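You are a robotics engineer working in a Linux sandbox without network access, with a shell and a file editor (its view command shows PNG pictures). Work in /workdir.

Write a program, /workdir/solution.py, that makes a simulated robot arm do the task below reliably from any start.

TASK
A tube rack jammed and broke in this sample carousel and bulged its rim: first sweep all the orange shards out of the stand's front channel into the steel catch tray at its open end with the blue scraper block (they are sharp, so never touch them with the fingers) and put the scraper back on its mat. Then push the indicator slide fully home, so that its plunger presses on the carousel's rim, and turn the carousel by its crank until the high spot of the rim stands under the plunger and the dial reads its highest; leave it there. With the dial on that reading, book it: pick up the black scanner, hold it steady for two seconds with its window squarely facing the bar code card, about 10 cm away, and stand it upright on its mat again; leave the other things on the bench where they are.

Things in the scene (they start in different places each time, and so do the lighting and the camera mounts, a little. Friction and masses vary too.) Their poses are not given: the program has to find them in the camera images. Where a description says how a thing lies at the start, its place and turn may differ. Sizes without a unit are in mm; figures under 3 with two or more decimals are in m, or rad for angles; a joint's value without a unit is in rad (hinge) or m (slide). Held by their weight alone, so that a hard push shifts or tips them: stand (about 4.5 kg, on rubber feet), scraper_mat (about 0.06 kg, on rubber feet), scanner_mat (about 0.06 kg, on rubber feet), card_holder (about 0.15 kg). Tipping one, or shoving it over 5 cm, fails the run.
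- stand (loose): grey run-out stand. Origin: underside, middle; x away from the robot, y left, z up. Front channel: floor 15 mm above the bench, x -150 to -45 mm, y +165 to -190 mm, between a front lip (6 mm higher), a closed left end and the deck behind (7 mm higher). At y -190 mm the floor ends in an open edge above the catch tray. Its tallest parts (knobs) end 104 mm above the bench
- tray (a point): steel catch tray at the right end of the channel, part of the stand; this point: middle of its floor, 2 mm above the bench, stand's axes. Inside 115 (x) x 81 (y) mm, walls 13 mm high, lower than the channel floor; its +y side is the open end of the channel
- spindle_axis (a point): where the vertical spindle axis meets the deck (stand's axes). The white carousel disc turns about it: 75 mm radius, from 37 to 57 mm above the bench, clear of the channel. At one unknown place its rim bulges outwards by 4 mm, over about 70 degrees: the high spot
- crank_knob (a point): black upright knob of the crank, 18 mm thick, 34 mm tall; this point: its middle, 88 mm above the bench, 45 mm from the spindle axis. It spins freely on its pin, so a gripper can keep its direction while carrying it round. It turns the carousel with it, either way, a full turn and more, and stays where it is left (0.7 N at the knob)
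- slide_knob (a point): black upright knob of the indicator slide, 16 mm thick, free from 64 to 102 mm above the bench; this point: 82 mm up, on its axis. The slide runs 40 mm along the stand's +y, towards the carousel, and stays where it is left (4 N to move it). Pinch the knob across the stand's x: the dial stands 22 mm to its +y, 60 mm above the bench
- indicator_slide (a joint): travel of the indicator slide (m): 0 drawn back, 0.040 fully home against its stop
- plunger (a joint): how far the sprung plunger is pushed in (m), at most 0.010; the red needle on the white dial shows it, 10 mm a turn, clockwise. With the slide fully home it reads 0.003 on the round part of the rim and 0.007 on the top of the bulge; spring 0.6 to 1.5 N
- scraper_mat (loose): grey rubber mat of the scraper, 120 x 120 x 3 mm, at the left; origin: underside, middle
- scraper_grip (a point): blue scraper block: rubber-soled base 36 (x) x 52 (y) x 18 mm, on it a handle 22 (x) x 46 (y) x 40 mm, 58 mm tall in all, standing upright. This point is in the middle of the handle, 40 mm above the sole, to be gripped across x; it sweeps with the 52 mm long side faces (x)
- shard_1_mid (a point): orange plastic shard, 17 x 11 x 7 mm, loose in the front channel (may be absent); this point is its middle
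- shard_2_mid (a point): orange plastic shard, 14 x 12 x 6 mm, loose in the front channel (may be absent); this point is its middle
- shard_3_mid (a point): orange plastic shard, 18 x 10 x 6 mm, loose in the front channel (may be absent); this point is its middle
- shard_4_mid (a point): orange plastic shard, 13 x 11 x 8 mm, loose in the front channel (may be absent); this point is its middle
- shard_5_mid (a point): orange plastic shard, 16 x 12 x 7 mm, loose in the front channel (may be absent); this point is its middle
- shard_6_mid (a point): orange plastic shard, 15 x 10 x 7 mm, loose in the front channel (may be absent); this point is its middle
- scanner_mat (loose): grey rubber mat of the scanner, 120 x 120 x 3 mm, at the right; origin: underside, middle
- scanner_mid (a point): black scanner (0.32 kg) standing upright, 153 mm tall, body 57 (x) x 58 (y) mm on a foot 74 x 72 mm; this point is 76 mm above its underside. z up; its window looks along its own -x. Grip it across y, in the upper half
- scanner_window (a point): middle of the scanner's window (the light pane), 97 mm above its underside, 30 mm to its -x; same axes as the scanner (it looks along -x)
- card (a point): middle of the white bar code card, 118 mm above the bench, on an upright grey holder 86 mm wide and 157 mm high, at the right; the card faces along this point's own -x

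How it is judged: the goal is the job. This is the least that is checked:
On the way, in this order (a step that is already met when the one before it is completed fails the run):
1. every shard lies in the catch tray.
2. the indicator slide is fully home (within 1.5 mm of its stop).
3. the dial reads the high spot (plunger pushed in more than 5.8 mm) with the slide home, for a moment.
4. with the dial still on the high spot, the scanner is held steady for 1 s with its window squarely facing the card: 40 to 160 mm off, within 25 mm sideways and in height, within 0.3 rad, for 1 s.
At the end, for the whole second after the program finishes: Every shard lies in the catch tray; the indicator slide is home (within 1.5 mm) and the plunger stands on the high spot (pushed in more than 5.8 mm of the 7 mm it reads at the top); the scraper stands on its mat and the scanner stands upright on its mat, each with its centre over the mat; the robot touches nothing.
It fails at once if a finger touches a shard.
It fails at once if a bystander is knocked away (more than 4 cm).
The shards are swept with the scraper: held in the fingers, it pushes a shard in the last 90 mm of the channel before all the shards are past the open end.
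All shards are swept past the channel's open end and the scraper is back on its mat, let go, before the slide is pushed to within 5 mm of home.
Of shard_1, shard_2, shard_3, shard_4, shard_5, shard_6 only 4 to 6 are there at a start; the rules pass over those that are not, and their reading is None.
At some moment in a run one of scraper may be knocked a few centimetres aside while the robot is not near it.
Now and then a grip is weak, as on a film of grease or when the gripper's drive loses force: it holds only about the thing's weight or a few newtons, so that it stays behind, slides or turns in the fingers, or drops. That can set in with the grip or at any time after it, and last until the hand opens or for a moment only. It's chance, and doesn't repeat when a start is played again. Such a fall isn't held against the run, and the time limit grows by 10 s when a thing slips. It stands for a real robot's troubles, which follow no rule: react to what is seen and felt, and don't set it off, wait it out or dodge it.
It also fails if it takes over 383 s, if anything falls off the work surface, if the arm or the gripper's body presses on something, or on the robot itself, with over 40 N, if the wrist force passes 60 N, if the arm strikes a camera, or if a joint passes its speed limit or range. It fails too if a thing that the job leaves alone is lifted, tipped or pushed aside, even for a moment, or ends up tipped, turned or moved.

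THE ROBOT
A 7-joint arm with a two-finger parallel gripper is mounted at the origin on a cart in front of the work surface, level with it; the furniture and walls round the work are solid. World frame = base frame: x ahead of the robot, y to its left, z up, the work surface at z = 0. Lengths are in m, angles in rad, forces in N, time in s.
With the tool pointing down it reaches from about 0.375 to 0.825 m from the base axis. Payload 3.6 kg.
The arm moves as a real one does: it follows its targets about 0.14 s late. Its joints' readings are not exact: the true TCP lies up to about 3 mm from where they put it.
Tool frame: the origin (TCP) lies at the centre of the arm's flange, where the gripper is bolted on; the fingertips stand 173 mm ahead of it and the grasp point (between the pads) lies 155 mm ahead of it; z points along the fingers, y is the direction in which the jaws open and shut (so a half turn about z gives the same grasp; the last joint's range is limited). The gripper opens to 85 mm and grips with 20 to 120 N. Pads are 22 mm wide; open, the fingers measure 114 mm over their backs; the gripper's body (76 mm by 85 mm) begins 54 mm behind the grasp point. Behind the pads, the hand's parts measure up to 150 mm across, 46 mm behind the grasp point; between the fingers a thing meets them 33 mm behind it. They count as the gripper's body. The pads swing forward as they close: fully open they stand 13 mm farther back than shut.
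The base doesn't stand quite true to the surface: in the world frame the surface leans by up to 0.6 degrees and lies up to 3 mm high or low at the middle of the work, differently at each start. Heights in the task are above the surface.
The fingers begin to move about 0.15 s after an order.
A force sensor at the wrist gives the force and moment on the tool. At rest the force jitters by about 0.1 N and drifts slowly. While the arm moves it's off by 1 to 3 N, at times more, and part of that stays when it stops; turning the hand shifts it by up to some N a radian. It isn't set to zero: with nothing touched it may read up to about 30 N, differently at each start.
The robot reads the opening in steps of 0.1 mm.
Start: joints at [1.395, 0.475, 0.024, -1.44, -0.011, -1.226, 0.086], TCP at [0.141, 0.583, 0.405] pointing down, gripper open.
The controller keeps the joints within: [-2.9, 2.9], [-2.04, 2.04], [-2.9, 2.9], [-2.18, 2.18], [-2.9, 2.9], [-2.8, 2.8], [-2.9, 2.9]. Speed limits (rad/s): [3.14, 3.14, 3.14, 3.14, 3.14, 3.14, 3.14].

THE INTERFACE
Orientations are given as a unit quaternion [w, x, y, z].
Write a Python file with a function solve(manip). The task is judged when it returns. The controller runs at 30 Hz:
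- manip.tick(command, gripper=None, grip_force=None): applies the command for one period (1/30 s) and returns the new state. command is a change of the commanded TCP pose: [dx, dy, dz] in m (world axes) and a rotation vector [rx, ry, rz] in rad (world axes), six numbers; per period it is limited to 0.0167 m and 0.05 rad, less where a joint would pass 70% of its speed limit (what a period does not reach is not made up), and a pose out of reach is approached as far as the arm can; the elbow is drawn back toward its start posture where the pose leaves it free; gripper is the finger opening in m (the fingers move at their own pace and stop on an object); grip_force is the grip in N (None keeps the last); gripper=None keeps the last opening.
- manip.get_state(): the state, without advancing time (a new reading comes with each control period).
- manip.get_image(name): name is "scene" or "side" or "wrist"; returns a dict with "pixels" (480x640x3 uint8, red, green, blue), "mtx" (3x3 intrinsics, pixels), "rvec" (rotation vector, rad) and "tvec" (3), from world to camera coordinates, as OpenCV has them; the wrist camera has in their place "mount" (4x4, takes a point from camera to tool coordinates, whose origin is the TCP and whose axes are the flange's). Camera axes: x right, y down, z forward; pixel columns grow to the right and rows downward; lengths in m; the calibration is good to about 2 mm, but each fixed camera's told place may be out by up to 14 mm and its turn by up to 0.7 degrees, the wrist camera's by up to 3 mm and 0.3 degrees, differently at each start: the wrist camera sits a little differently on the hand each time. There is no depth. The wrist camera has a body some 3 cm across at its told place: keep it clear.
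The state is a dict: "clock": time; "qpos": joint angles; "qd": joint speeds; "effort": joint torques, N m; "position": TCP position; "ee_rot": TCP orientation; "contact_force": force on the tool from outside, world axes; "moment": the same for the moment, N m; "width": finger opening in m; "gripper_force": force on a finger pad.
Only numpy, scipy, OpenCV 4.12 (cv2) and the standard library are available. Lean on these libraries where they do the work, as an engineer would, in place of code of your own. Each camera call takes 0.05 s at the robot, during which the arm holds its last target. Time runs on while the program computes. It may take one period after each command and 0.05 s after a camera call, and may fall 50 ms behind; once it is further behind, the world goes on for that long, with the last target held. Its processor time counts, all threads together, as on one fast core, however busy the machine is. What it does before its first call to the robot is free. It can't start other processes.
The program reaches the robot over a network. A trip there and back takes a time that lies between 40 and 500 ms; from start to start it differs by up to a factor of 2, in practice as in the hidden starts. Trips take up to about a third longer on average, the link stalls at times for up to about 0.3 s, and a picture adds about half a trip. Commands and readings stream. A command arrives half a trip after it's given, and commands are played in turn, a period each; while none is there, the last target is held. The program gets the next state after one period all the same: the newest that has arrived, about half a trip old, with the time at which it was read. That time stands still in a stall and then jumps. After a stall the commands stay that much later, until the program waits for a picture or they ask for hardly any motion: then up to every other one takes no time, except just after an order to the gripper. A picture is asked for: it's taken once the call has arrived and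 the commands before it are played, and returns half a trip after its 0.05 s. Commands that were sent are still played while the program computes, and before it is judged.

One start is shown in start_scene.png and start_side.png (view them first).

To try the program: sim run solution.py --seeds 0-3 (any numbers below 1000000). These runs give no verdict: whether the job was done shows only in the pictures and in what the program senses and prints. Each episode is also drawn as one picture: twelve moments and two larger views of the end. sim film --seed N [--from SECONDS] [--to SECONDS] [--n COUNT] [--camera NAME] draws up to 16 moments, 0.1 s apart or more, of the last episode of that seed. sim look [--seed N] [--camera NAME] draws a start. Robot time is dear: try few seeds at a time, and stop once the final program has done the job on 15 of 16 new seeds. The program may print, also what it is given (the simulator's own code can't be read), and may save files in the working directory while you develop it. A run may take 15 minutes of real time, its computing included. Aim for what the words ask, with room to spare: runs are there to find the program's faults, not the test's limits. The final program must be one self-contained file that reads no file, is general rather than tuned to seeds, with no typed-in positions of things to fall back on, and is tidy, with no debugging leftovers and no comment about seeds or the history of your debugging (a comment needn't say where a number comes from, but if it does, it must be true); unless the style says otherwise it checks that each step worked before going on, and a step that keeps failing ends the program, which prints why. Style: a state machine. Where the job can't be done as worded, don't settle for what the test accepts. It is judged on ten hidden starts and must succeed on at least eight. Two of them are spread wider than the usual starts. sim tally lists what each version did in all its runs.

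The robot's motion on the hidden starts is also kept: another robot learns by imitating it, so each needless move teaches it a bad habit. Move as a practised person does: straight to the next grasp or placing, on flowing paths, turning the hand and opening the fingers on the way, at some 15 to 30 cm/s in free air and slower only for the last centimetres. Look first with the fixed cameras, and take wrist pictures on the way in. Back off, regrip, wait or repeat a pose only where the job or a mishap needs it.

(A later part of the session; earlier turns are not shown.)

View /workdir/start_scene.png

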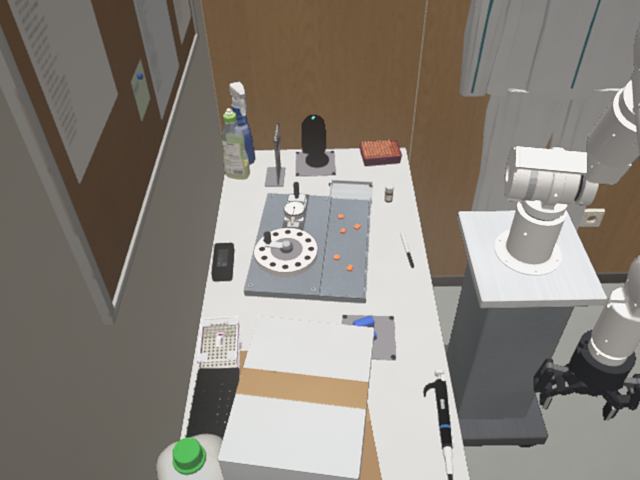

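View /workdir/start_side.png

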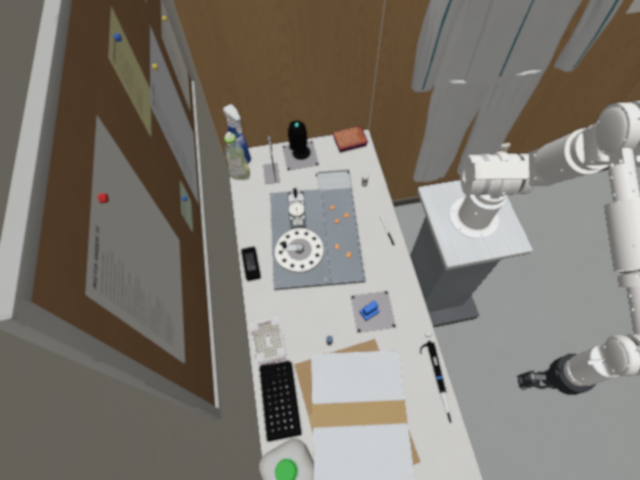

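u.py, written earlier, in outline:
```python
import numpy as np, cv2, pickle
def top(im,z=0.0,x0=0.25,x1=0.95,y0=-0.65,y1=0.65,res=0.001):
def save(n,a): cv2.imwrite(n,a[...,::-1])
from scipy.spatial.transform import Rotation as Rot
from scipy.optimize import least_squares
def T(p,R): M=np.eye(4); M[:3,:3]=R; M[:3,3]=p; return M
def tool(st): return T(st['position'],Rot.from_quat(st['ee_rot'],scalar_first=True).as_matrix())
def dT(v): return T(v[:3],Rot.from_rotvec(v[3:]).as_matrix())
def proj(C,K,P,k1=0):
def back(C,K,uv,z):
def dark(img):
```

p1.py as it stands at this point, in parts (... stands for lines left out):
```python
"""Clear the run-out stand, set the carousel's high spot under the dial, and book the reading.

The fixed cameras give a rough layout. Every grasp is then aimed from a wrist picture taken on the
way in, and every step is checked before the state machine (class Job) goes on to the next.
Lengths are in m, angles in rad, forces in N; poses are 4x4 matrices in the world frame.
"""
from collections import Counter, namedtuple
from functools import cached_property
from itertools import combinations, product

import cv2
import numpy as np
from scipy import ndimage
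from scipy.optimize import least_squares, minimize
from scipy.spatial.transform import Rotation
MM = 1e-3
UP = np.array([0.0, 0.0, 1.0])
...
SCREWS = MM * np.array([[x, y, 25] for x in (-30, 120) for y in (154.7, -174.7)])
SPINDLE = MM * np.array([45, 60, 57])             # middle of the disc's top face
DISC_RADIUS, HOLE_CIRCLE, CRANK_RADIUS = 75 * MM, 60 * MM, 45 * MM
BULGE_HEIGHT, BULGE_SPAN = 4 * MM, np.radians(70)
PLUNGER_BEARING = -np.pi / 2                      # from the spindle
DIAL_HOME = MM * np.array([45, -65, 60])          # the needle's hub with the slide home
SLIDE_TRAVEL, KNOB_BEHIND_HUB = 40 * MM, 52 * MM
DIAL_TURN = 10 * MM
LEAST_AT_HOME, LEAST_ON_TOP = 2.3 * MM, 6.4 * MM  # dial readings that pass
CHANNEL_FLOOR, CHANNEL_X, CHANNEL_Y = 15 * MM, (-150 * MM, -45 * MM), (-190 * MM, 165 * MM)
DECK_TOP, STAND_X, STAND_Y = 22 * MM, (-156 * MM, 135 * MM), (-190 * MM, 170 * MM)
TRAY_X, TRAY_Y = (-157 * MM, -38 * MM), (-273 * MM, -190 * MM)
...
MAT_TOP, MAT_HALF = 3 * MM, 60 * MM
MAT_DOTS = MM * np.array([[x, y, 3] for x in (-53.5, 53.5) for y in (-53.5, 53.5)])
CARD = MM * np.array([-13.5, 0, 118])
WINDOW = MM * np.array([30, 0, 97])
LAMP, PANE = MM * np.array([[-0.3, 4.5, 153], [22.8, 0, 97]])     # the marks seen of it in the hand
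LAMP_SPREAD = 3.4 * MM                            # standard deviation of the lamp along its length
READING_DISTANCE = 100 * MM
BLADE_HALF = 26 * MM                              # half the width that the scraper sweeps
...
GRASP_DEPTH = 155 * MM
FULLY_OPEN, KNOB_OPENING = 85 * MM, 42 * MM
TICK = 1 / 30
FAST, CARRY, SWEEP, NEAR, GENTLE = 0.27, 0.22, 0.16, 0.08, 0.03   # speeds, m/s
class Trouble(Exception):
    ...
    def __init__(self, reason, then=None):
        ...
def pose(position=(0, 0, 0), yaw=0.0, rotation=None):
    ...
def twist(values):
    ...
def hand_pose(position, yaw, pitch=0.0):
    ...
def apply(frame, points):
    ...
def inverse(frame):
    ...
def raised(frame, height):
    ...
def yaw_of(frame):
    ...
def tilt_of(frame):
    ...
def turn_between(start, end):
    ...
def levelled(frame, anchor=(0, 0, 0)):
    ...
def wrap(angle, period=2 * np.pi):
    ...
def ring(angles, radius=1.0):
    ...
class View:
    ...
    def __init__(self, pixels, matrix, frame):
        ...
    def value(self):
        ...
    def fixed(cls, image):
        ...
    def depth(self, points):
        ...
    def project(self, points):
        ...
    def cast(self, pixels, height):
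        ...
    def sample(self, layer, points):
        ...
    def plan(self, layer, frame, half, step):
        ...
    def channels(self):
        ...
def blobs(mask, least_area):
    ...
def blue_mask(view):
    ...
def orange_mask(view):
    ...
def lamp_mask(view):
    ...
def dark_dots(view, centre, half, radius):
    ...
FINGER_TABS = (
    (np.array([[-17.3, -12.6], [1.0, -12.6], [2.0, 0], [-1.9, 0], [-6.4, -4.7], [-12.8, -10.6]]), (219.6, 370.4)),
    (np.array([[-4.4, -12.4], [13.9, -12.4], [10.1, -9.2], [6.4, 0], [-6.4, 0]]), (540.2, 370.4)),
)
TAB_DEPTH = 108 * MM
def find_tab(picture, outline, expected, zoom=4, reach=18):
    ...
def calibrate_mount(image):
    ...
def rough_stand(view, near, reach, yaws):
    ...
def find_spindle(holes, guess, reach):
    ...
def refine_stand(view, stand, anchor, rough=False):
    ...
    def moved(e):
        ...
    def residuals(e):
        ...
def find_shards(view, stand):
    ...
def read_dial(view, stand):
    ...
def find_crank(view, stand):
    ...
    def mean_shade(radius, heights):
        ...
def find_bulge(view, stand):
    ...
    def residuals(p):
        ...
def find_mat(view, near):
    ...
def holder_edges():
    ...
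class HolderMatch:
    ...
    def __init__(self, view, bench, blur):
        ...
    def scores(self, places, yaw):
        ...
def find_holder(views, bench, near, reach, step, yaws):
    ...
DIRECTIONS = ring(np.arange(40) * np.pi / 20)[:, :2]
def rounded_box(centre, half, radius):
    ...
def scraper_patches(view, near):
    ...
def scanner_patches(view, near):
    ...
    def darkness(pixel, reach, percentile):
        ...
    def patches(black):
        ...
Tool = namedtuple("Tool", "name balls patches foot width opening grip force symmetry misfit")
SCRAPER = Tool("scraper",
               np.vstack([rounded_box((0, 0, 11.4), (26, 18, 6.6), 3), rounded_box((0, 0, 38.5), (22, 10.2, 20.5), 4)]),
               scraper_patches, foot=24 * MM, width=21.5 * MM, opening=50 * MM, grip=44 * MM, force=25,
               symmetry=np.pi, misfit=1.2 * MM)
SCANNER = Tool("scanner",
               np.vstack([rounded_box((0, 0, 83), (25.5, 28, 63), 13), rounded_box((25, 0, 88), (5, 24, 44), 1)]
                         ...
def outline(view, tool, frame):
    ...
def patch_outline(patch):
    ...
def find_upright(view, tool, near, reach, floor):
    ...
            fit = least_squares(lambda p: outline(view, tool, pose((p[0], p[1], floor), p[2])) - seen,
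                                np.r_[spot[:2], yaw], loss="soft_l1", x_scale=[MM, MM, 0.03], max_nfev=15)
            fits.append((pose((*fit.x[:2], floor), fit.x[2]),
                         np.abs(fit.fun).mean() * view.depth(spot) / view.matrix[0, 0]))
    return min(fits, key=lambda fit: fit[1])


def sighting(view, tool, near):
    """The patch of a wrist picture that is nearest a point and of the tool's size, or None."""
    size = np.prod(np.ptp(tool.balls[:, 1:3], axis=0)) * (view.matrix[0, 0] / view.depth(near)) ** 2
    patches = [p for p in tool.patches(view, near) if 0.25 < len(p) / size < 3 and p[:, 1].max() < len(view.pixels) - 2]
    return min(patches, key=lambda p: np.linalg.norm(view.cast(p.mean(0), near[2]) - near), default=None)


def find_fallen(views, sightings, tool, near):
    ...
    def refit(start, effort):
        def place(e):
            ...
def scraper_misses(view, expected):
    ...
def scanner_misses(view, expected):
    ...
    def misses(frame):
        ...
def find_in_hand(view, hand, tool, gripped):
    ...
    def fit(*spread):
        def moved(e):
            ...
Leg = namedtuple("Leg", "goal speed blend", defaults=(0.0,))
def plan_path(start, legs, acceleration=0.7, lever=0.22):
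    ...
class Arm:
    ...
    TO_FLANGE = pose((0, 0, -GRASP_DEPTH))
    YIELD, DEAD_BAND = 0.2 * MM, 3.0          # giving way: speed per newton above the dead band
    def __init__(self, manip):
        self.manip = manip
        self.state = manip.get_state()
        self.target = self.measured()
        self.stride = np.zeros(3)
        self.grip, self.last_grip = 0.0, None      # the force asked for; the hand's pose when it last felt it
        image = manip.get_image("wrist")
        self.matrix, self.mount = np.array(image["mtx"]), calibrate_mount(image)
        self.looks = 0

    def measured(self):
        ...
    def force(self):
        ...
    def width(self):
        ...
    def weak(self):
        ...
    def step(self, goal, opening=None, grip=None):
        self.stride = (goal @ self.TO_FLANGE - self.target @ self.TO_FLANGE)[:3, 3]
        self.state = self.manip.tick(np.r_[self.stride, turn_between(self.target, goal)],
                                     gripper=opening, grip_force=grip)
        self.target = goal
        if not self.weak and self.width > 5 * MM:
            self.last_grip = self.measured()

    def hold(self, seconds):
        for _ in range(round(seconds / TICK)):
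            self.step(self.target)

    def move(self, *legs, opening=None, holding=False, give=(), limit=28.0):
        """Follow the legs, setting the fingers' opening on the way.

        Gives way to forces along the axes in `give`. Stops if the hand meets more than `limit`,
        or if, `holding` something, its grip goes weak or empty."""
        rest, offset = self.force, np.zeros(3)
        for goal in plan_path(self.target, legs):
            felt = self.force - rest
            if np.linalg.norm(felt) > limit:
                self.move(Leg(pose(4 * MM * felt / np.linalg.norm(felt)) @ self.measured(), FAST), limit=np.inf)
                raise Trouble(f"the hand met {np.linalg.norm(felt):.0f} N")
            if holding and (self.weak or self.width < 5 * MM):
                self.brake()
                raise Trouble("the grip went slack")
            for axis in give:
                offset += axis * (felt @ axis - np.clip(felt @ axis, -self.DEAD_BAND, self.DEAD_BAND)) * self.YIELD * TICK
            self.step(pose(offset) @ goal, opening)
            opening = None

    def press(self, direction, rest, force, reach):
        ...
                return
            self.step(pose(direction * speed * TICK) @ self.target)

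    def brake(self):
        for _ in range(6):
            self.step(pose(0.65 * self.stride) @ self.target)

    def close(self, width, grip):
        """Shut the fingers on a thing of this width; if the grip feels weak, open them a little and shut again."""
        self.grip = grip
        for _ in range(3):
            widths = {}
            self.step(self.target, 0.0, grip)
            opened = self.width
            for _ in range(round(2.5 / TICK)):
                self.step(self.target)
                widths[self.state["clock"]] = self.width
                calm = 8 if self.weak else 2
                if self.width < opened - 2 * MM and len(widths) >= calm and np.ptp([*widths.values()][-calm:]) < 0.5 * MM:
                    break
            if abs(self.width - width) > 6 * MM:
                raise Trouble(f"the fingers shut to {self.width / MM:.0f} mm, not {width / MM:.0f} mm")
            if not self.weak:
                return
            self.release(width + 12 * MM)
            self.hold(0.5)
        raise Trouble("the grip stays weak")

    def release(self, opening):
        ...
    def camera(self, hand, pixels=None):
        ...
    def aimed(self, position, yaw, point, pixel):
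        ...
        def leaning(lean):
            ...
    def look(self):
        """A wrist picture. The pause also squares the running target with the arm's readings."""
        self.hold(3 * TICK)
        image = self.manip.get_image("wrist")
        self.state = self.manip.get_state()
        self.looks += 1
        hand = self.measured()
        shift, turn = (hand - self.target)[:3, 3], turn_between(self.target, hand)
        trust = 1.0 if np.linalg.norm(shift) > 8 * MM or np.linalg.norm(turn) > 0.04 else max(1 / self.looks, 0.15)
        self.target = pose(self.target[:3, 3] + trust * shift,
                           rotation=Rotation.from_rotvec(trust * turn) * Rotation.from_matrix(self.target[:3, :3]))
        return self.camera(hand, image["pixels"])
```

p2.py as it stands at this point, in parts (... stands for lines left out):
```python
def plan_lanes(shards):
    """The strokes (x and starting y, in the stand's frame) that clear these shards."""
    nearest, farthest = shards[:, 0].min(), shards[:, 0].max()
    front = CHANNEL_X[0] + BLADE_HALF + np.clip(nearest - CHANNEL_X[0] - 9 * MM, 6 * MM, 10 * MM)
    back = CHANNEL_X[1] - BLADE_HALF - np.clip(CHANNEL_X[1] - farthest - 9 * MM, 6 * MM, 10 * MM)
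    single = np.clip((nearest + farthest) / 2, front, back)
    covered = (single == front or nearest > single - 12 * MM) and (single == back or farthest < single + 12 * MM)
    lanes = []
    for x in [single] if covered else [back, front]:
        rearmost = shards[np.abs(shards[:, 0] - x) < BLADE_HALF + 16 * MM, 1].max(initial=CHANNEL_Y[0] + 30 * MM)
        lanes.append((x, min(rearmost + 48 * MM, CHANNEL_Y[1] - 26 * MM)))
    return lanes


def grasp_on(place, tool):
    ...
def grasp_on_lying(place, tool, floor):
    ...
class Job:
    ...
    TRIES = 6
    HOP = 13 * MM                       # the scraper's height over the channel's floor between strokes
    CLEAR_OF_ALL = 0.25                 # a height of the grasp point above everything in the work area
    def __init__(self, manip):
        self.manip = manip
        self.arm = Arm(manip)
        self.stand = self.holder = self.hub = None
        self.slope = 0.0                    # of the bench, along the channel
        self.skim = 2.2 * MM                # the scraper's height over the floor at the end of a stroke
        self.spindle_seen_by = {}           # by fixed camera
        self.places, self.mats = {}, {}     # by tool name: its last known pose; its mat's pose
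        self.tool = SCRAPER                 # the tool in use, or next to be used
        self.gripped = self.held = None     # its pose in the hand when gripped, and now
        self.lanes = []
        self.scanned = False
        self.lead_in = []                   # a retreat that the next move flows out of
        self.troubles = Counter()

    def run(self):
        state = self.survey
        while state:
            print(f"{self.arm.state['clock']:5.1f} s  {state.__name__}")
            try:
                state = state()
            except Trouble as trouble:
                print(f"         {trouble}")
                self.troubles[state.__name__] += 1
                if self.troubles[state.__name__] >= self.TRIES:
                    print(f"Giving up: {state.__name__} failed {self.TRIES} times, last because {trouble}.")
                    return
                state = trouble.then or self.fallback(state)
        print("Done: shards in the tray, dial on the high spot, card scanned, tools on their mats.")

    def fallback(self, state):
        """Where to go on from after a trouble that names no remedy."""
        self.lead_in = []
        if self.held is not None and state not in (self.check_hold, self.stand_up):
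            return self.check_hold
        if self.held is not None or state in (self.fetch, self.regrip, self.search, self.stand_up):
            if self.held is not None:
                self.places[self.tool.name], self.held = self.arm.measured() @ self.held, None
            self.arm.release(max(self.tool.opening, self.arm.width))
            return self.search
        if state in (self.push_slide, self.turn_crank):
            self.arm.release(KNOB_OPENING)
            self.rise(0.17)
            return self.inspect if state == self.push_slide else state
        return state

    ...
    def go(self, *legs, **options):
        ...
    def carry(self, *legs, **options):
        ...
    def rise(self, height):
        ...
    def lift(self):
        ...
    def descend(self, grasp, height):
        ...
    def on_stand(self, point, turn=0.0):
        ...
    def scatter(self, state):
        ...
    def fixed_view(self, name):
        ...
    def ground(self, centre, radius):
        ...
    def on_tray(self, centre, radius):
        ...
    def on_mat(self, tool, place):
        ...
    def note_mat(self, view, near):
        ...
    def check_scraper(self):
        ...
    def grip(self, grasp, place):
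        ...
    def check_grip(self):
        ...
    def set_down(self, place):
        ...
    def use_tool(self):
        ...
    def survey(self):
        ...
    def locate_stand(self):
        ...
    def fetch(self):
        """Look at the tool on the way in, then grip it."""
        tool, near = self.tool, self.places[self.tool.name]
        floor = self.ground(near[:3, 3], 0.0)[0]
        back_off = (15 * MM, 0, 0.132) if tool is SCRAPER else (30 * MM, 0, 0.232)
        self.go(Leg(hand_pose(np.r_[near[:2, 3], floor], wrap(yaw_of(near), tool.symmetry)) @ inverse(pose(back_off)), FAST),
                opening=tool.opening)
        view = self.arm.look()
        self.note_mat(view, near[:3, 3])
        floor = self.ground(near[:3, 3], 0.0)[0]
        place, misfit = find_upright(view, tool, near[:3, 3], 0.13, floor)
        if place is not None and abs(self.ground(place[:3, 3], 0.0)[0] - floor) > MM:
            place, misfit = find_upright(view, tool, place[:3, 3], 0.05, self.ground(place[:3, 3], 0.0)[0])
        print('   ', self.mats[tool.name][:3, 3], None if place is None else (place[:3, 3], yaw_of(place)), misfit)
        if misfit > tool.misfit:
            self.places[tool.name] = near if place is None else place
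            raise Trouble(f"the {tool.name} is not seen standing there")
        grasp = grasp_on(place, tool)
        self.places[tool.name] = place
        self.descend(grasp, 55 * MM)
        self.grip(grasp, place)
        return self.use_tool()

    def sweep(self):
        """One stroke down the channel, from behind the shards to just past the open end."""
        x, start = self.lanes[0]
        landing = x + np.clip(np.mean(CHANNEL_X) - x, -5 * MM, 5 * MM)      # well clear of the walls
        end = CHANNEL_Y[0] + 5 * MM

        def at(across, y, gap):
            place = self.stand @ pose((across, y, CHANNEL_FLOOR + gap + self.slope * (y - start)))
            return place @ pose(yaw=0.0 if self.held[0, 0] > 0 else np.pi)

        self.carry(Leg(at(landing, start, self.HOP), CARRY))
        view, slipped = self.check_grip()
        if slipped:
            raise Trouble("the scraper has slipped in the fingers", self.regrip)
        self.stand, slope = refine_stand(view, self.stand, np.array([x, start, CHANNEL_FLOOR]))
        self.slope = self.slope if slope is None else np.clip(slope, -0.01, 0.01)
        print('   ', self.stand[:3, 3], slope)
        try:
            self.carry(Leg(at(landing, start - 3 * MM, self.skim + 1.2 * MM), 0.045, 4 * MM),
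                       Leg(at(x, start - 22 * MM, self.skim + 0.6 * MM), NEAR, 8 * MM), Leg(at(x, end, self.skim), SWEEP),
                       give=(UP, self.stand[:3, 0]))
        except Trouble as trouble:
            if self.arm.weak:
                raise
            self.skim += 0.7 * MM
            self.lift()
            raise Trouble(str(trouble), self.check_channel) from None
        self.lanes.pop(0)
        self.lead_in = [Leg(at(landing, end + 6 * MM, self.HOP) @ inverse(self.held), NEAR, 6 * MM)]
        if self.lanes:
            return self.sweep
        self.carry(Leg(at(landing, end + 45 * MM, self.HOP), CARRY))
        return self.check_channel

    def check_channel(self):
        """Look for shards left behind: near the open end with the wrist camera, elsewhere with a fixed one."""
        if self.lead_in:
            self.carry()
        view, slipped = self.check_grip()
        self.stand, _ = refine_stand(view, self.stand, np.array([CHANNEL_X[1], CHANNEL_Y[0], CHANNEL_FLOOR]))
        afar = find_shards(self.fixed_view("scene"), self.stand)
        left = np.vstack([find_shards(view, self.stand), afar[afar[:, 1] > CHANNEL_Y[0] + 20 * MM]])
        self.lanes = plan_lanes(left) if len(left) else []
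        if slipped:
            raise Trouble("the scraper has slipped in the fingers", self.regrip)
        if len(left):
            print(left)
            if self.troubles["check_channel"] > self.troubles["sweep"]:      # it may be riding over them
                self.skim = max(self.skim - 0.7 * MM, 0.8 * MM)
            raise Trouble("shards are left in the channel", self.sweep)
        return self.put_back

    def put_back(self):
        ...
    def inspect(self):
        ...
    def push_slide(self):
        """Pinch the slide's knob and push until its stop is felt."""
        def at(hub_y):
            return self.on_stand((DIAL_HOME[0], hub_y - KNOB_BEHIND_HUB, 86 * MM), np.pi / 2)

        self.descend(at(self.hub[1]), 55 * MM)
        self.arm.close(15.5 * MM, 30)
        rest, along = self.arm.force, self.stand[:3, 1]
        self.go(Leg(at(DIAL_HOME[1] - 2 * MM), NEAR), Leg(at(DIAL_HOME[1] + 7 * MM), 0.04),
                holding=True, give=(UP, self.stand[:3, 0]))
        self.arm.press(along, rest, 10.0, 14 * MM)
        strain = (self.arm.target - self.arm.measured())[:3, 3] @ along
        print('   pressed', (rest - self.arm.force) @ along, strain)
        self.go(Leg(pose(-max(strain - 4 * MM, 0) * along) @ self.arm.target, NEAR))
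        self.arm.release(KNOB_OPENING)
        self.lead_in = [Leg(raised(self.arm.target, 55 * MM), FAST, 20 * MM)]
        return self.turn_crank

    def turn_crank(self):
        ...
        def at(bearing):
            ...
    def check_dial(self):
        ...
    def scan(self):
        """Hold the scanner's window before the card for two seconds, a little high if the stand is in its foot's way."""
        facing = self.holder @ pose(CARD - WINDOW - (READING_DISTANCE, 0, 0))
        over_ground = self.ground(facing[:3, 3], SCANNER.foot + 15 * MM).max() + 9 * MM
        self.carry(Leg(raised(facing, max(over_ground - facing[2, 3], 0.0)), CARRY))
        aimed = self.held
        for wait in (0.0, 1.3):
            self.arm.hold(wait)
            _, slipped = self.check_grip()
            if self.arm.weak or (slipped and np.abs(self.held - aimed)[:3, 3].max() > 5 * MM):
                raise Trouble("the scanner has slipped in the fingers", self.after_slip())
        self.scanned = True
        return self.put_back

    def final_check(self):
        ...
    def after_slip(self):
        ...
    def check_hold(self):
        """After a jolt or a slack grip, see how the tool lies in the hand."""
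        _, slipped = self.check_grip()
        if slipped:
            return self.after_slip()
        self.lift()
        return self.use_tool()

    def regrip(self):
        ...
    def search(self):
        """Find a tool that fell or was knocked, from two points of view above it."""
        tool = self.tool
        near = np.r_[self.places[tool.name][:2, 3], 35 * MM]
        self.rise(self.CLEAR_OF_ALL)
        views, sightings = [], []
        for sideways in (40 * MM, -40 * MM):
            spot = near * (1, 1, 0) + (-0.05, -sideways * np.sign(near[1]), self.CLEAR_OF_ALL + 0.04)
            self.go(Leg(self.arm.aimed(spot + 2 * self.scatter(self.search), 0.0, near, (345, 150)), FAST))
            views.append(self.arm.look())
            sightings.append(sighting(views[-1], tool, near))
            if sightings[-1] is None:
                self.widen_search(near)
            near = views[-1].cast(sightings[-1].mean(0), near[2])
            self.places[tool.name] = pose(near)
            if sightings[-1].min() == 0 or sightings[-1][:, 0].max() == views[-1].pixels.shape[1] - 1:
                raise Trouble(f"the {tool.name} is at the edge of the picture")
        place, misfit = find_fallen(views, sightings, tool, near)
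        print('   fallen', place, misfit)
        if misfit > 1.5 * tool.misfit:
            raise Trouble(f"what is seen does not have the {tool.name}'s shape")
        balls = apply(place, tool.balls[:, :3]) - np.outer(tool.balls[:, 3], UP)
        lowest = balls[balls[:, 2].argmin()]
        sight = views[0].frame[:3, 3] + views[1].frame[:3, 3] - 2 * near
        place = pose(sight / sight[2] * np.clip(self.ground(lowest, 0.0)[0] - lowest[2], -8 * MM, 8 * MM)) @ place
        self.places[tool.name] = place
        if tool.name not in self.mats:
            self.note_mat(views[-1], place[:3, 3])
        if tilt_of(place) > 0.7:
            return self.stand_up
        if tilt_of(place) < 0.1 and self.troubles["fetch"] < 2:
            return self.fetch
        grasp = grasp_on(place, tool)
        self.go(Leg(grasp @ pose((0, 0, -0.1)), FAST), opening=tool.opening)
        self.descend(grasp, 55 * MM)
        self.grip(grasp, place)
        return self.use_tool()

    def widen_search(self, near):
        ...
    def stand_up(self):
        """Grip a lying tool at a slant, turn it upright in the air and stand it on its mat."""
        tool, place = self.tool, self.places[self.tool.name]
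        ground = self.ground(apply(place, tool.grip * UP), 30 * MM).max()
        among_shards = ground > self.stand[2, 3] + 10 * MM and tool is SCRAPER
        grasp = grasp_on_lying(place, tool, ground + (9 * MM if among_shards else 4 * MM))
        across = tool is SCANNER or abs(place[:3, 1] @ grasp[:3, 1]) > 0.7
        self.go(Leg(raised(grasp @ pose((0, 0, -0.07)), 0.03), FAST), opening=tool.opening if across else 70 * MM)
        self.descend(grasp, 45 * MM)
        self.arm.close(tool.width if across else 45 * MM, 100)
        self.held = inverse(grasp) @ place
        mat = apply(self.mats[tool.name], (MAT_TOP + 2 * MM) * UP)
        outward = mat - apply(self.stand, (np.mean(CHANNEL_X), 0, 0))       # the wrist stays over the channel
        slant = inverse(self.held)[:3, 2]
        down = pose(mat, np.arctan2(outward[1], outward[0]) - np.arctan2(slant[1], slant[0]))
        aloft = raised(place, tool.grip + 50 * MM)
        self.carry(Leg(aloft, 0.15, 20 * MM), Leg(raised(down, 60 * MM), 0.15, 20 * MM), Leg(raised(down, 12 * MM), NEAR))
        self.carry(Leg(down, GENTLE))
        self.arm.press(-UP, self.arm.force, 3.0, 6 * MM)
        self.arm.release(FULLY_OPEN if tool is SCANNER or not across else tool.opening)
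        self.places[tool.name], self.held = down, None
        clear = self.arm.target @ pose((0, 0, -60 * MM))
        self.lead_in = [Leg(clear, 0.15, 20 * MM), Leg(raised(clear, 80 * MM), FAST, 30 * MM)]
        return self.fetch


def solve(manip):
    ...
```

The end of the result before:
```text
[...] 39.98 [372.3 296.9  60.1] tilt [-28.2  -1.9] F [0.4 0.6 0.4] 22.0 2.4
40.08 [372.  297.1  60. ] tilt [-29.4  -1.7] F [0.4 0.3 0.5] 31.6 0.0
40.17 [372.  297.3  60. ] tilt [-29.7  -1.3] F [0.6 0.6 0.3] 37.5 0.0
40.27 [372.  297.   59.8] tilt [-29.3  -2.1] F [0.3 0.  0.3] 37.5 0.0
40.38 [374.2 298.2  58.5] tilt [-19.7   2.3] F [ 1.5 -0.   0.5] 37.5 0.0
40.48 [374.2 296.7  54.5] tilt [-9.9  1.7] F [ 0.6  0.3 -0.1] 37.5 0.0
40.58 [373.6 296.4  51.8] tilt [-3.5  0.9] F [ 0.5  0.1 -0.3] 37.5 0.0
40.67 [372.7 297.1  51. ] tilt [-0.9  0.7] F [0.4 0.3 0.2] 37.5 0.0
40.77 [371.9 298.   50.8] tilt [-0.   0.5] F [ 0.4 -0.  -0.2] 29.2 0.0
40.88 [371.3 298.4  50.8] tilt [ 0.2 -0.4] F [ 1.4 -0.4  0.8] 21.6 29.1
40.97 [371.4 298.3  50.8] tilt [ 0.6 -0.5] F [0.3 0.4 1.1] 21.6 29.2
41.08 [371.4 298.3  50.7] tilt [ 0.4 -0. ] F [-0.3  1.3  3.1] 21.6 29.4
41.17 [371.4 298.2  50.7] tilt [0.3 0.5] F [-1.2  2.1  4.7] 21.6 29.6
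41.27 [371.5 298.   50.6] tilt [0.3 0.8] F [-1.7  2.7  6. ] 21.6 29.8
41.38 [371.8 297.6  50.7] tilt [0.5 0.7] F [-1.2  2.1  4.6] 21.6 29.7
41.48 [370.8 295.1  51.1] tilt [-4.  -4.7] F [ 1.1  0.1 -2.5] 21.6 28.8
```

```bash
cd /workdir; python3 - <<'E'
def rep(a,b):
    global s
    assert a in s,a
    s=s.replace(a,b)
def between(a,b,new):
    global s
    i=s.index(a); j=s.index(b,i); s=s[:i]+new+s[j:]
s=open('p1.py').read()
rep('''def sighting(''','''def refit_leaning(view, tool, place):
    """The same for a tool that may lean a little, as across a mat's edge, from its upright pose."""
    middle = apply(place, tool.grip / 2 * UP)
    seen = patch_outline(min(tool.patches(view, middle), key=lambda p: np.linalg.norm(p.mean(0) - view.project(middle))))
    spread = np.array([10 * MM, 10 * MM, MM, 0.06, 0.06, 0.2])
    fit = least_squares(lambda e: np.r_[outline(view, tool, place @ twist(e * spread)) - seen, e], np.zeros(6),
                        loss="soft_l1", max_nfev=15)
    return place @ twist(fit.x * spread), np.abs(fit.fun[:-6]).mean() * view.depth(middle) / view.matrix[0, 0]


def sighting(''')
rep('''    def close(self, width, grip):
        """Shut the fingers on a thing of this width; if the grip feels weak, open them a little and shut again."""''','''    def close(self, width, grip, meanwhile=None):
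        """Shut the fingers on a thing of this width; if the grip feels weak, open them a little and shut again.

        `meanwhile` is called while the fingers move."""''')
rep('''            opened = self.width
''','''            opened = self.width
            if meanwhile:
                meanwhile()
''')
open('p1.py','w').write(s)
s=open('p2.py').read()
rep("- 9 * MM, 6 * MM, 10 * MM)","- 12 * MM, 5.5 * MM, 9 * MM)")
rep('''        if place is not None and abs(self.ground(place[:3, 3], 0.0)[0] - floor) > MM:
            place, misfit = find_upright(view, tool, place[:3, 3], 0.05, self.ground(place[:3, 3], 0.0)[0])
''','''        if place is not None:
            under = self.ground(place[:3, 3], tool.foot)
            if np.abs(under - floor).max() > MM:
                place, _ = find_upright(view, tool, place[:3, 3], 0.13, (under[0] + under.max()) / 2)
                place, misfit = refit_leaning(view, tool, place)
''')
rep("        if misfit > tool.misfit:\n            self.places","        if misfit > tool.misfit or tilt_of(place) > 0.25:\n            self.places")
rep('''        self.check_grip()
        self.set_down(raised(down, 0.8 * MM))''','''        _, slipped = self.check_grip()
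        self.set_down(raised(down, 2.5 * MM if slipped else 0.8 * MM))''')
rep("-8 * MM, 8 * MM)) @ place","-25 * MM, 25 * MM)) @ place")
rep('''        self.arm.close(15.5 * MM, 30)
''','''        self.arm.close(15.5 * MM, 30, meanwhile=self.check_scraper)
''')
rep('''                state = trouble.then or self.fallback(state)''','''                if state in (self.push_slide, self.turn_crank) and self.arm.target[2, 3] < 0.13:
                    self.arm.release(KNOB_OPENING)
                    self.rise(0.18)
                state = trouble.then or self.fallback(state)''')
rep('''        self.lead_in = []
        if self.held is not None and state''','''        if self.held is not None and state''')
rep('''        if state in (self.push_slide, self.turn_crank):
            self.arm.release(KNOB_OPENING)
            self.rise(0.17)
            return self.inspect if state == self.push_slide else state
        return state
''','''        return self.inspect if state == self.push_slide else state
''')
open('p2.py','w').write(s)
E
cat > topple.py <<'E'


_use = Job.use_tool
_done = set()
def _use_tool(self):
    if self.tool.name in _done: return _use(self)
    _done.add(self.tool.name)
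    self.carry()
    k = int(abs(self.stand[0, 3]) * 1e3) % 2
    place = self.arm.target @ self.held
    if self.tool is SCRAPER:
        c = apply(self.stand, (-0.1, 0.12, 0.03)) if k else place[:3, 3] * (1, 1, 0) + (0, 0, 0.02)
        goal = pose(c, yaw_of(self.stand)) @ twist([0, 0, 0, -0.85, 0, 0] if not k else [0, 0, 0.004, 0.85, 0, 0])
    else:
        goal = pose(place[:3, 3] * (1, 1, 0) + ((0.0, 0.03, 0.025)), -0.3 if k else 0.2) @ twist([0, 0, 0, 0, -0.6, 0])
    self.carry(Leg(raised(goal, 0.02), CARRY, .01), Leg(goal, NEAR))
    self.arm.release(FULLY_OPEN); self.arm.hold(.6)
    self.arm.move(Leg(self.arm.target @ pose((0, 0, -0.1)), FAST), opening=0.0 if 0 else None)
    self.arm.step(self.arm.target, 0.0); self.arm.hold(1.2)
    raise Trouble("test topple", self.check_hold)
Job.use_tool = _use_tool
E
cat p1.py p2.py topple.py rec.py > devt.py; sim run devt.py --seeds 0,4 2>&1 | grep -v inhand | cut -c1-170
```

```text
seed 0: stopped at 74.18 s: the arm or the gripper's body pressed on something with over 40 N (arm wrist2 on notice_board_c0) (74.18 s, 0.62 s of it while the program com
  peaks (forces smoothed over 0.04 s; joint_speed as a share of its limit): {'wrist_N': 21.89, 'joint_speed': 0.62}
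  printed:
      0.0 s  survey
      0.0 s  locate_stand
        [0.5639 0.0351 0.0033] -0.1138 6 [-0.0765  0.1202 -0.115   0.1202]
      3.9 s  fetch
        [0.3504 0.3478 0.0042] (array([0.3447, 0.3485, 0.0072]), np.float64(0.2879473763766885)) 0.00014178795137356648
             the grip went slack
      7.9 s  check_hold
      8.4 s  regrip
      9.9 s  sweep
        [0.5641 0.0368 0.0038] 0.008537128713308776
     15.1 s  sweep
        [0.5642 0.0359 0.0038] None
     21.1 s  check_channel
     21.6 s  put_back
     26.0 s  inspect
       scraper [-0.0018 -0.0021  0.    ] 0.000617927817228356
     29.2 s  push_slide
       scraper [-0.002  -0.0023  0.    ] 0.0004525670994662886
       pressed 10.278697799670537 0.01316974946245838
     35.1 s  turn_crank
        [ 0.0451 -0.0643  0.06  ] 2.7222222222222228
        [25.     88.6589]
     40.4 s  check_dial
             the dial reads 6.67 mm
       holder [-0.0002 -0.0031  0.0031] -0.30372416042066563 -0.3025794121567769 0.8166203926170938
     43.5 s  fetch
        [ 0.5406 -0.3619  0.0013] (array([ 0.5523, -0.3783,  0.0043]), np.float64(0.13621608316424352)) 0.0008291598090773525
             test topple
     52.5 s  check_hold
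             the scanner is out of the fingers
     53.1 s  fetch
        [ 0.5406 -0.3619  0.0013] (array([ 0.497 , -0.3681, -0.0016]), np.float64(-2.9180336434639966)) 0.0033303418839099462
             the scanner is not seen standing there
     55.1 s  search
       fallen [[-0.1628  0.2217 -0.9614  0.5208]
     [-0.0058 -0.9746 -0.2238 -0.356 ]
     [-0.9866 -0.0308  0.16    0.0339]
     [ 0.      0.      0.      1.    ]] 0.0011269546206721013
     58.3 s  stand_up
     67.7 s  fetch
        [ 0.5406 -0.3619  0.0013] (array([ 0.5429, -0.3483,  0.0043]), np.float64(1.6914000591903824)) 0.0008931189971195756
seed 4: ran (63.62 s, 0.34 s of it while the program computed)
  peaks (forces smoothed over 0.04 s; joint_speed as a share of its limit): {'wrist_N': 22.23, 'joint_speed': 0.58}
  printed:
      0.0 s  survey
      0.0 s  locate_stand
        [ 0.5573 -0.0118  0.0048] -0.0961 4 [-0.08    0.0535 -0.1165  0.1273]
      4.3 s  fetch
        [0.3587 0.2868 0.0037] (array([0.3481, 0.2934, 0.0067]), np.float64(-0.3237735227497297)) 0.00020751768739689608
             test topple
     13.8 s  check_hold
             the scraper is out of the fingers
     14.3 s  fetch
        [0.3587 0.2868 0.0037] (array([0.4722, 0.1098, 0.0198]), np.float64(-0.10298098129995391)) 0.000362045437160171
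     18.0 s  sweep
        [ 0.5578 -0.0096  0.0031] -0.0002377100997507067
     21.7 s  sweep
        [ 0.559  -0.0109  0.0032] None
     27.9 s  check_channel
     28.4 s  put_back
     32.9 s  inspect
       scraper [-0.0067 -0.0027  0.    ] 0.0011938914701284914
     36.1 s  push_slide
       scraper [-0.0067 -0.0027  0.    ] 0.0011938914701284914
       pressed 10.141169894166712 0.011736938868747345
     41.4 s  turn_crank
        [ 0.0452 -0.0648  0.06  ] 2.7222222222222228
        [   9.     -171.7974]
     47.5 s  check_dial
             the dial reads 6.64 mm
       holder [-0.0003  0.0003  0.0034] -0.08175173476352621 -0.09058985616110199 0.7756315567228864
     50.5 s  fetch
        [ 0.5074 -0.379   0.0045] (array([ 0.534 , -0.3652,  0.0025]), np.float64(0.06945281093685444)) 0.0003851390471351144
             test topple
     59.6 s  check_hold
             the scanner is out of the fingers
     60.2 s  fetch
    Traceback (most recent call last):
      File "/workdir/devt.py", line 1382, in solve
        try: _solve(M())
             ~~~~~~^^^^^
      File "/workdir/devt.py", line 1347, in solve
        Job(manip).run()
        ~~~~~~~~~~~~~~^^
      File "/workdir/devt.py", line 872, in run
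        state = state()
      File "/workdir/devt.py", line 1064, in fetch
        place, misfit = refit_leaning(view, tool, place)
                        ~~~~~~~~~~~~~^^^^^^^^^^^^^^^^^^^
      File "/workdir/devt.py", line 550, in refit_leaning
        middle = apply(place, tool.grip / 2 * UP)
      File "/workdir/devt.py", line 81, in apply
        return np.asarray(points) @ frame[:3, :3].T + frame[:3, 3]
                                    ~~~~~^^^^^^^^
    TypeError: 'NoneType' object is not subscriptable
    key 52116
seed 0 drawn, picture: /workdir/pics/film_54_0.png
seed 4 drawn, picture: /workdir/pics/film_54_4.png
2 run
```

```bash
cd /workdir; sim film --seed 0 --from 58 --to 74.2 --n 16 --camera scene; cp pics/$(ls -t pics | head -1) pics/b.png; python3 -c "
from u import *
sheet('52116',sel=list(range(17,25)))"
```

View /workdir/pics/b.png

View /workdir/pics/a.png

```text
picture: /workdir/pics/part_3_0.png
```

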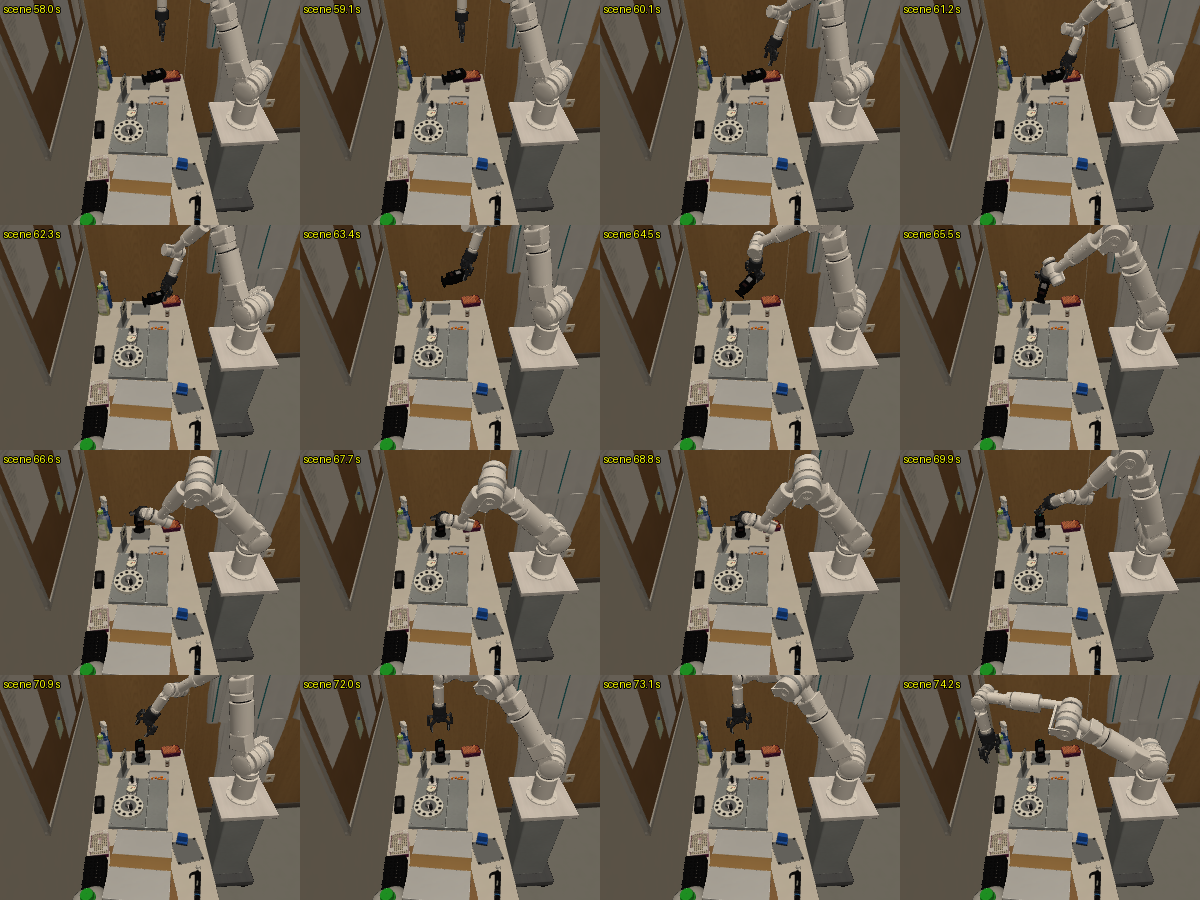

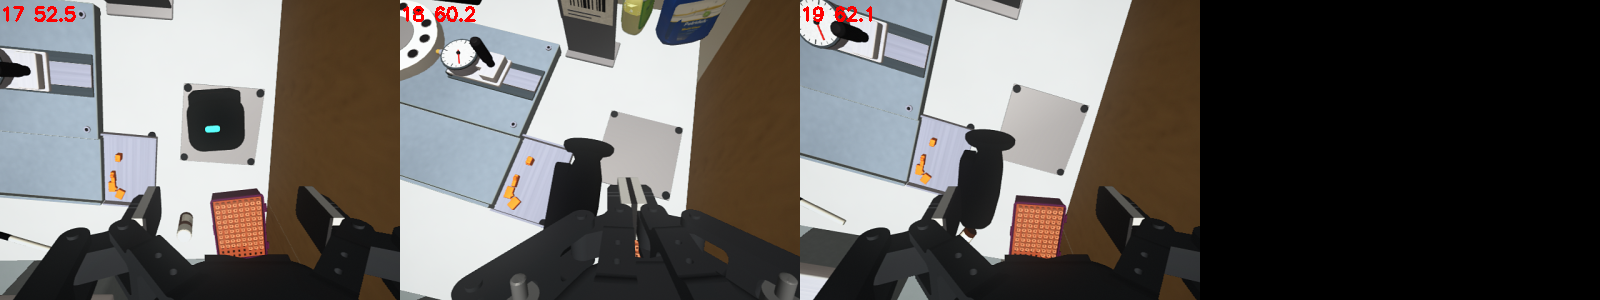

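```bash
cd /workdir; python3 - <<'E'
def rep(a,b):
    global s
    assert a in s,a
    s=s.replace(a,b)
def between(a,b,new):
    global s
    i=s.index(a); j=s.index(b,i); s=s[:i]+new+s[j:]
s=open('p1.py').read()
rep("import Counter, namedtuple","import Counter, deque, namedtuple")
rep("spread = np.array([10 * MM, 10 * MM, MM, 0.06, 0.06, 0.2])","spread = np.array([10 * MM, 10 * MM, 0.3 * MM, 0.06, 0.06, 0.2])")
rep('''        self.stride = np.zeros(3)
        self.grip,''','''        self.stride = np.zeros(3)
        self.trail = deque([self.target], 45)       # the latest targets, which the readings trail
        self.grip,''')
rep('''        self.target = goal
        if not''','''        self.target = goal
        self.trail.append(goal)
        if not''')
rep('''            if holding and (self.weak''','''            if self.astray():
                self.hold(0.6)
                self.target = self.measured()
                self.trail.append(self.target)
                raise Trouble("the arm could not follow")
            if holding and (self.weak''')
rep('''    def hold(self, seconds):''','''    def astray(self):
        """Whether the arm is far from all its recent targets, as at the end of its reach or of a joint's range."""
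        gaps = np.abs(np.array(self.trail) - self.measured())
        return ((gaps[:, :3, 3].max(1) > 30 * MM) | (gaps[:, :3, :3].max((1, 2)) > 0.15)).all()

    def hold(self, seconds):''')
rep('''        return self.camera(hand, image["pixels"])''','''        self.trail.append(self.target)
        return self.camera(hand, image["pixels"])''')
rep("Stops if the hand meets more than `limit`,\n        or if,","Stops if the hand meets more than `limit`,\n        if the arm goes astray, or if,")
open('p1.py','w').write(s)
s=open('p2.py').read()
between("        if place is not None:\n            under","        print('   ', self.mats",'''        if place is not None and misfit < 3 * tool.misfit:
            under = self.ground(place[:3, 3], tool.foot)
            leaning = self.ground(place[:3, 3], 4 * MM).min() < under.max() - MM
            if leaning or abs(under[0] - floor) > MM:
                place, misfit = find_upright(view, tool, place[:3, 3], 0.13, (under.min() + under.max()) / 2 if leaning else under[0])
            if leaning and place is not None:
                place, misfit = refit_leaning(view, tool, place)
''')
rep("self.places[tool.name], self.held = down, None","self.places[tool.name], self.held = pose(mat), None")
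rep("            self.places[tool.name] = near if place is None else place\n            raise Trouble(f\"the {tool.name} is not seen","            self.places[tool.name] = near if place is None else pose(place[:3, 3])\n            raise Trouble(f\"the {tool.name} is not seen")
open('p2.py','w').write(s)
E
sed -i 's/-0.85, 0, 0\] if not k else \[0, 0, 0.004, 0.85, 0, 0\]/-1.1, 0, 0] if not k else [0, 0, 0.004, 0, 1.1, 0]/; s/if k else place\[:3, 3\] \* (1, 1, 0) + (0, 0, 0.02)/if 0 else place[:3, 3] * (1, 1, 0) + (0, -0.02, 0.035)/; s/\[0, 0, 0, 0, -0.6, 0\]/[0, 0, 0, -0.6, 0, 0]/; s/(0.0, 0.03, 0.025)/(0.0, -0.02, 0.028)/' topple.py; sed -i 's/0, 1.1, 0\]/0, -1.0, 0]/; s/goal = pose(c, yaw_of(self.stand))/goal = pose(c, -1.0 if k else 0)/' topple.py; cat p1.py p2.py topple.py rec.py > devt.py; sim run devt.py --seeds 0,2 2>&1 | grep -v inhand | cut -c1-170
```

```text
seed 0: ran (144.5 s, 1.69 s of it while the program computed)
  peaks (forces smoothed over 0.04 s; joint_speed as a share of its limit): {'wrist_N': 23.53, 'joint_speed': 0.7}
  printed:
      0.0 s  survey
      0.0 s  locate_stand
        [0.564  0.035  0.0031] -0.1141 6 [-0.0765  0.1201 -0.115   0.1201]
      3.9 s  fetch
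        [0.3504 0.3479 0.0042] (array([0.3446, 0.3485, 0.0072]), np.float64(0.28914370498425607)) 0.00011605227293292896
             test topple
     13.6 s  check_hold
             the scraper is out of the fingers
     14.1 s  fetch
        [0.3504 0.3479 0.0042] (array([0.3057, 0.391 , 0.0072]), np.float64(1.5076844774871467)) 0.007327479007290651
             the scraper is not seen standing there
     16.5 s  search
       fallen [[-0.0053 -0.8172 -0.5763  0.3286]
     [-0.0096 -0.5762  0.8172  0.3538]
     [-0.9999  0.0098 -0.0048  0.0308]
     [ 0.      0.      0.      1.    ]] 0.0011489318300473158
     20.5 s  stand_up
     29.1 s  fetch
        [0.3504 0.3479 0.0042] (array([0.3496, 0.3469, 0.0072]), np.float64(1.9460259979012247)) 0.0002242994107203357
     35.2 s  sweep
        [0.5642 0.0398 0.0027] 0.007011400215172213
     40.7 s  sweep
        [0.5656 0.0358 0.0017] None
     46.7 s  check_channel
     47.2 s  put_back
     51.8 s  inspect
       scraper [ 0.0166 -0.0553  0.    ] 0.0013926959576881863
             the scraper does not stand on its mat
     54.9 s  fetch
        [0.3504 0.3479 0.0042] (array([0.3684, 0.2915, 0.0058]), np.float64(-0.27663949230189727)) 0.00011193318275322256
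     59.4 s  put_back
     62.1 s  inspect
       scraper [-0.0014  0.0001  0.    ] 0.0005082139387552777
     65.2 s  push_slide
       scraper [-0.0014  0.0001  0.    ] 0.0005082139387552777
       pressed 10.42892156500683 0.012335093973111933
     70.7 s  turn_crank
        [ 0.0451 -0.0641  0.06  ] 2.7500000000000004
        [25.     88.4638]
     76.0 s  check_dial
             the dial reads 6.69 mm
       holder [ 0.0007 -0.0021  0.003 ] -0.2886926055400056 -0.3025794121567769 0.8313337249410246
     79.0 s  fetch
        [ 0.5406 -0.362   0.0011] (array([ 0.5524, -0.3784,  0.0041]), np.float64(0.13689433067000523)) 0.0008179786845919808
             test topple
     88.0 s  check_hold
             the scanner is out of the fingers
     88.5 s  fetch
        [ 0.5406 -0.362   0.0011] (array([ 0.5459, -0.3022,  0.0041]), np.float64(1.5914478290443208)) 0.010309261635296458
             the scanner is not seen standing there
     90.6 s  search
       fallen [[ 0.983  -0.0138 -0.1832  0.5472]
     [ 0.182  -0.0615  0.9814 -0.3591]
     [-0.0248 -0.998  -0.0579  0.0373]
     [ 0.      0.      0.      1.    ]] 0.000953125558613821
     93.9 s  stand_up
             the fingers shut to 48 mm, not 54 mm
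     98.2 s  search
       fallen [[ 0.9843  0.044  -0.1709  0.5496]
     [ 0.1725 -0.0367  0.9843 -0.3555]
     [ 0.037  -0.9984 -0.0437  0.0339]
     [ 0.      0.      0.      1.    ]] 0.0009793127497554545
    102.6 s  stand_up
             the arm could not follow
    113.8 s  search
             the arm could not follow
    115.8 s  search
             the arm could not follow
    117.6 s  search
             the arm could not follow
    119.7 s  search
             the scanner is at the edge of the picture
    122.8 s  search
       fallen [[ 0.9999  0.012   0.0043  0.5968]
     [-0.0033 -0.0803  0.9968 -0.3451]
     [ 0.0123 -0.9967 -0.0802  0.0356]
     [ 0.      0.      0.      1.    ]] 0.000717884520787108
    125.5 s  stand_up
             the arm could not follow
    127.5 s  search
       fallen [[ 0.9997 -0.0234  0.0007  0.5951]
     [-0.0008 -0.0017  1.     -0.3471]
     [-0.0234 -0.9997 -0.0017  0.0299]
     [ 0.      0.      0.      1.    ]] 0.0010293737086474494
    130.7 s  stand_up
             the arm could not follow
    132.7 s  search
       fallen [[ 0.9999 -0.0154 -0.0027  0.5954]
     [ 0.0026 -0.001   1.     -0.3471]
     [-0.0154 -0.9999 -0.001   0.0291]
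     [ 0.      0.      0.      1.    ]] 0.0010792977896144779
    136.0 s  stand_up
             the arm could not follow
    138.0 s  search
       fallen [[ 0.9997 -0.0226  0.0012  0.595 ]
     [-0.0012 -0.0019  1.     -0.3473]
     [-0.0226 -0.9997 -0.0019  0.0301]
     [ 0.      0.      0.      1.    ]] 0.0011576329765901282
    141.2 s  stand_up
             the arm could not follow
    Giving up: stand_up failed 6 times, last because the arm could not follow.
    key 48575
seed 2: stopped at 91.92 s: the arm or the gripper's body pressed on something with over 40 N (arm wrist1 on wall_x0_c0) (91.92 s, 0.7 s of it while the program computed)
  peaks (forces smoothed over 0.04 s; joint_speed as a share of its limit): {'wrist_N': 21.26, 'joint_speed': 0.67}
  printed:
      0.0 s  survey
      0.0 s  locate_stand
        [ 0.5386 -0.0212  0.0004] -0.0915 5 [-0.08    0.0805 -0.115   0.0805]
      4.5 s  fetch
        [ 0.3976  0.251  -0.0001] (array([0.393 , 0.2637, 0.0029]), np.float64(0.5033751790965569)) 0.00012506935857942787
             test topple
     13.9 s  check_hold
             the scraper is out of the fingers
     14.4 s  fetch
        [ 0.3976  0.251  -0.0001] (array([0.3927, 0.2546, 0.0029]), np.float64(0.0012624854799987333)) 0.00010805873250493055
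     18.6 s  sweep
        [ 0.5375 -0.0208 -0.0005] 0.0043623871783502475
     23.4 s  sweep
        [ 0.5377 -0.0222 -0.0006] 0.0038311974679398337
     29.0 s  check_channel
     29.6 s  put_back
     33.9 s  inspect
       scraper [-0.0013 -0.0004  0.    ] 0.0006414012933943125
     36.9 s  push_slide
       scraper [-0.0013 -0.0004  0.    ] 0.0006414012933943125
       pressed 10.093242167786004 0.01407180821329843
     43.0 s  turn_crank
        [ 0.0449 -0.0641  0.06  ] 2.7500000000000004
        [  8. 135.]
     48.8 s  check_dial
             the dial reads 6.69 mm
       holder [-0.0002 -0.0031 -0.0003] -0.27434612226295785 -0.23823750672527863 0.8360327917900621
     51.9 s  fetch
        [ 0.5958 -0.3343 -0.0026] (array([ 0.5925, -0.3498,  0.0004]), np.float64(0.12031311117647878)) 0.0007717038244112256
             test topple
     60.8 s  check_hold
             the scanner is out of the fingers
     61.4 s  fetch
        [ 0.5958 -0.3343 -0.0026] None inf
             the scanner is not seen standing there
     63.5 s  search
       fallen [[-0.8801  0.3588  0.3108  0.4659]
     [ 0.3113 -0.0581  0.9485 -0.3599]
     [ 0.3584  0.9316 -0.0606  0.0397]
     [ 0.      0.      0.      1.    ]] 0.0014799445889695153
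     66.8 s  stand_up
     78.2 s  fetch
             the arm could not follow
     80.6 s  search
             the arm could not follow
     82.6 s  search
       fallen [[ 0.7524  0.6584 -0.0188  0.5909]
     [-0.6513  0.748   0.1275 -0.3526]
     [ 0.098  -0.0837  0.9917  0.0007]
     [ 0.      0.      0.      1.    ]] 0.0013077999561269137
             the arm could not follow
     89.3 s  search
seed 0 drawn, picture: /workdir/pics/film_56_0.png
seed 2 drawn, picture: /workdir/pics/film_56_2.png
2 run
```

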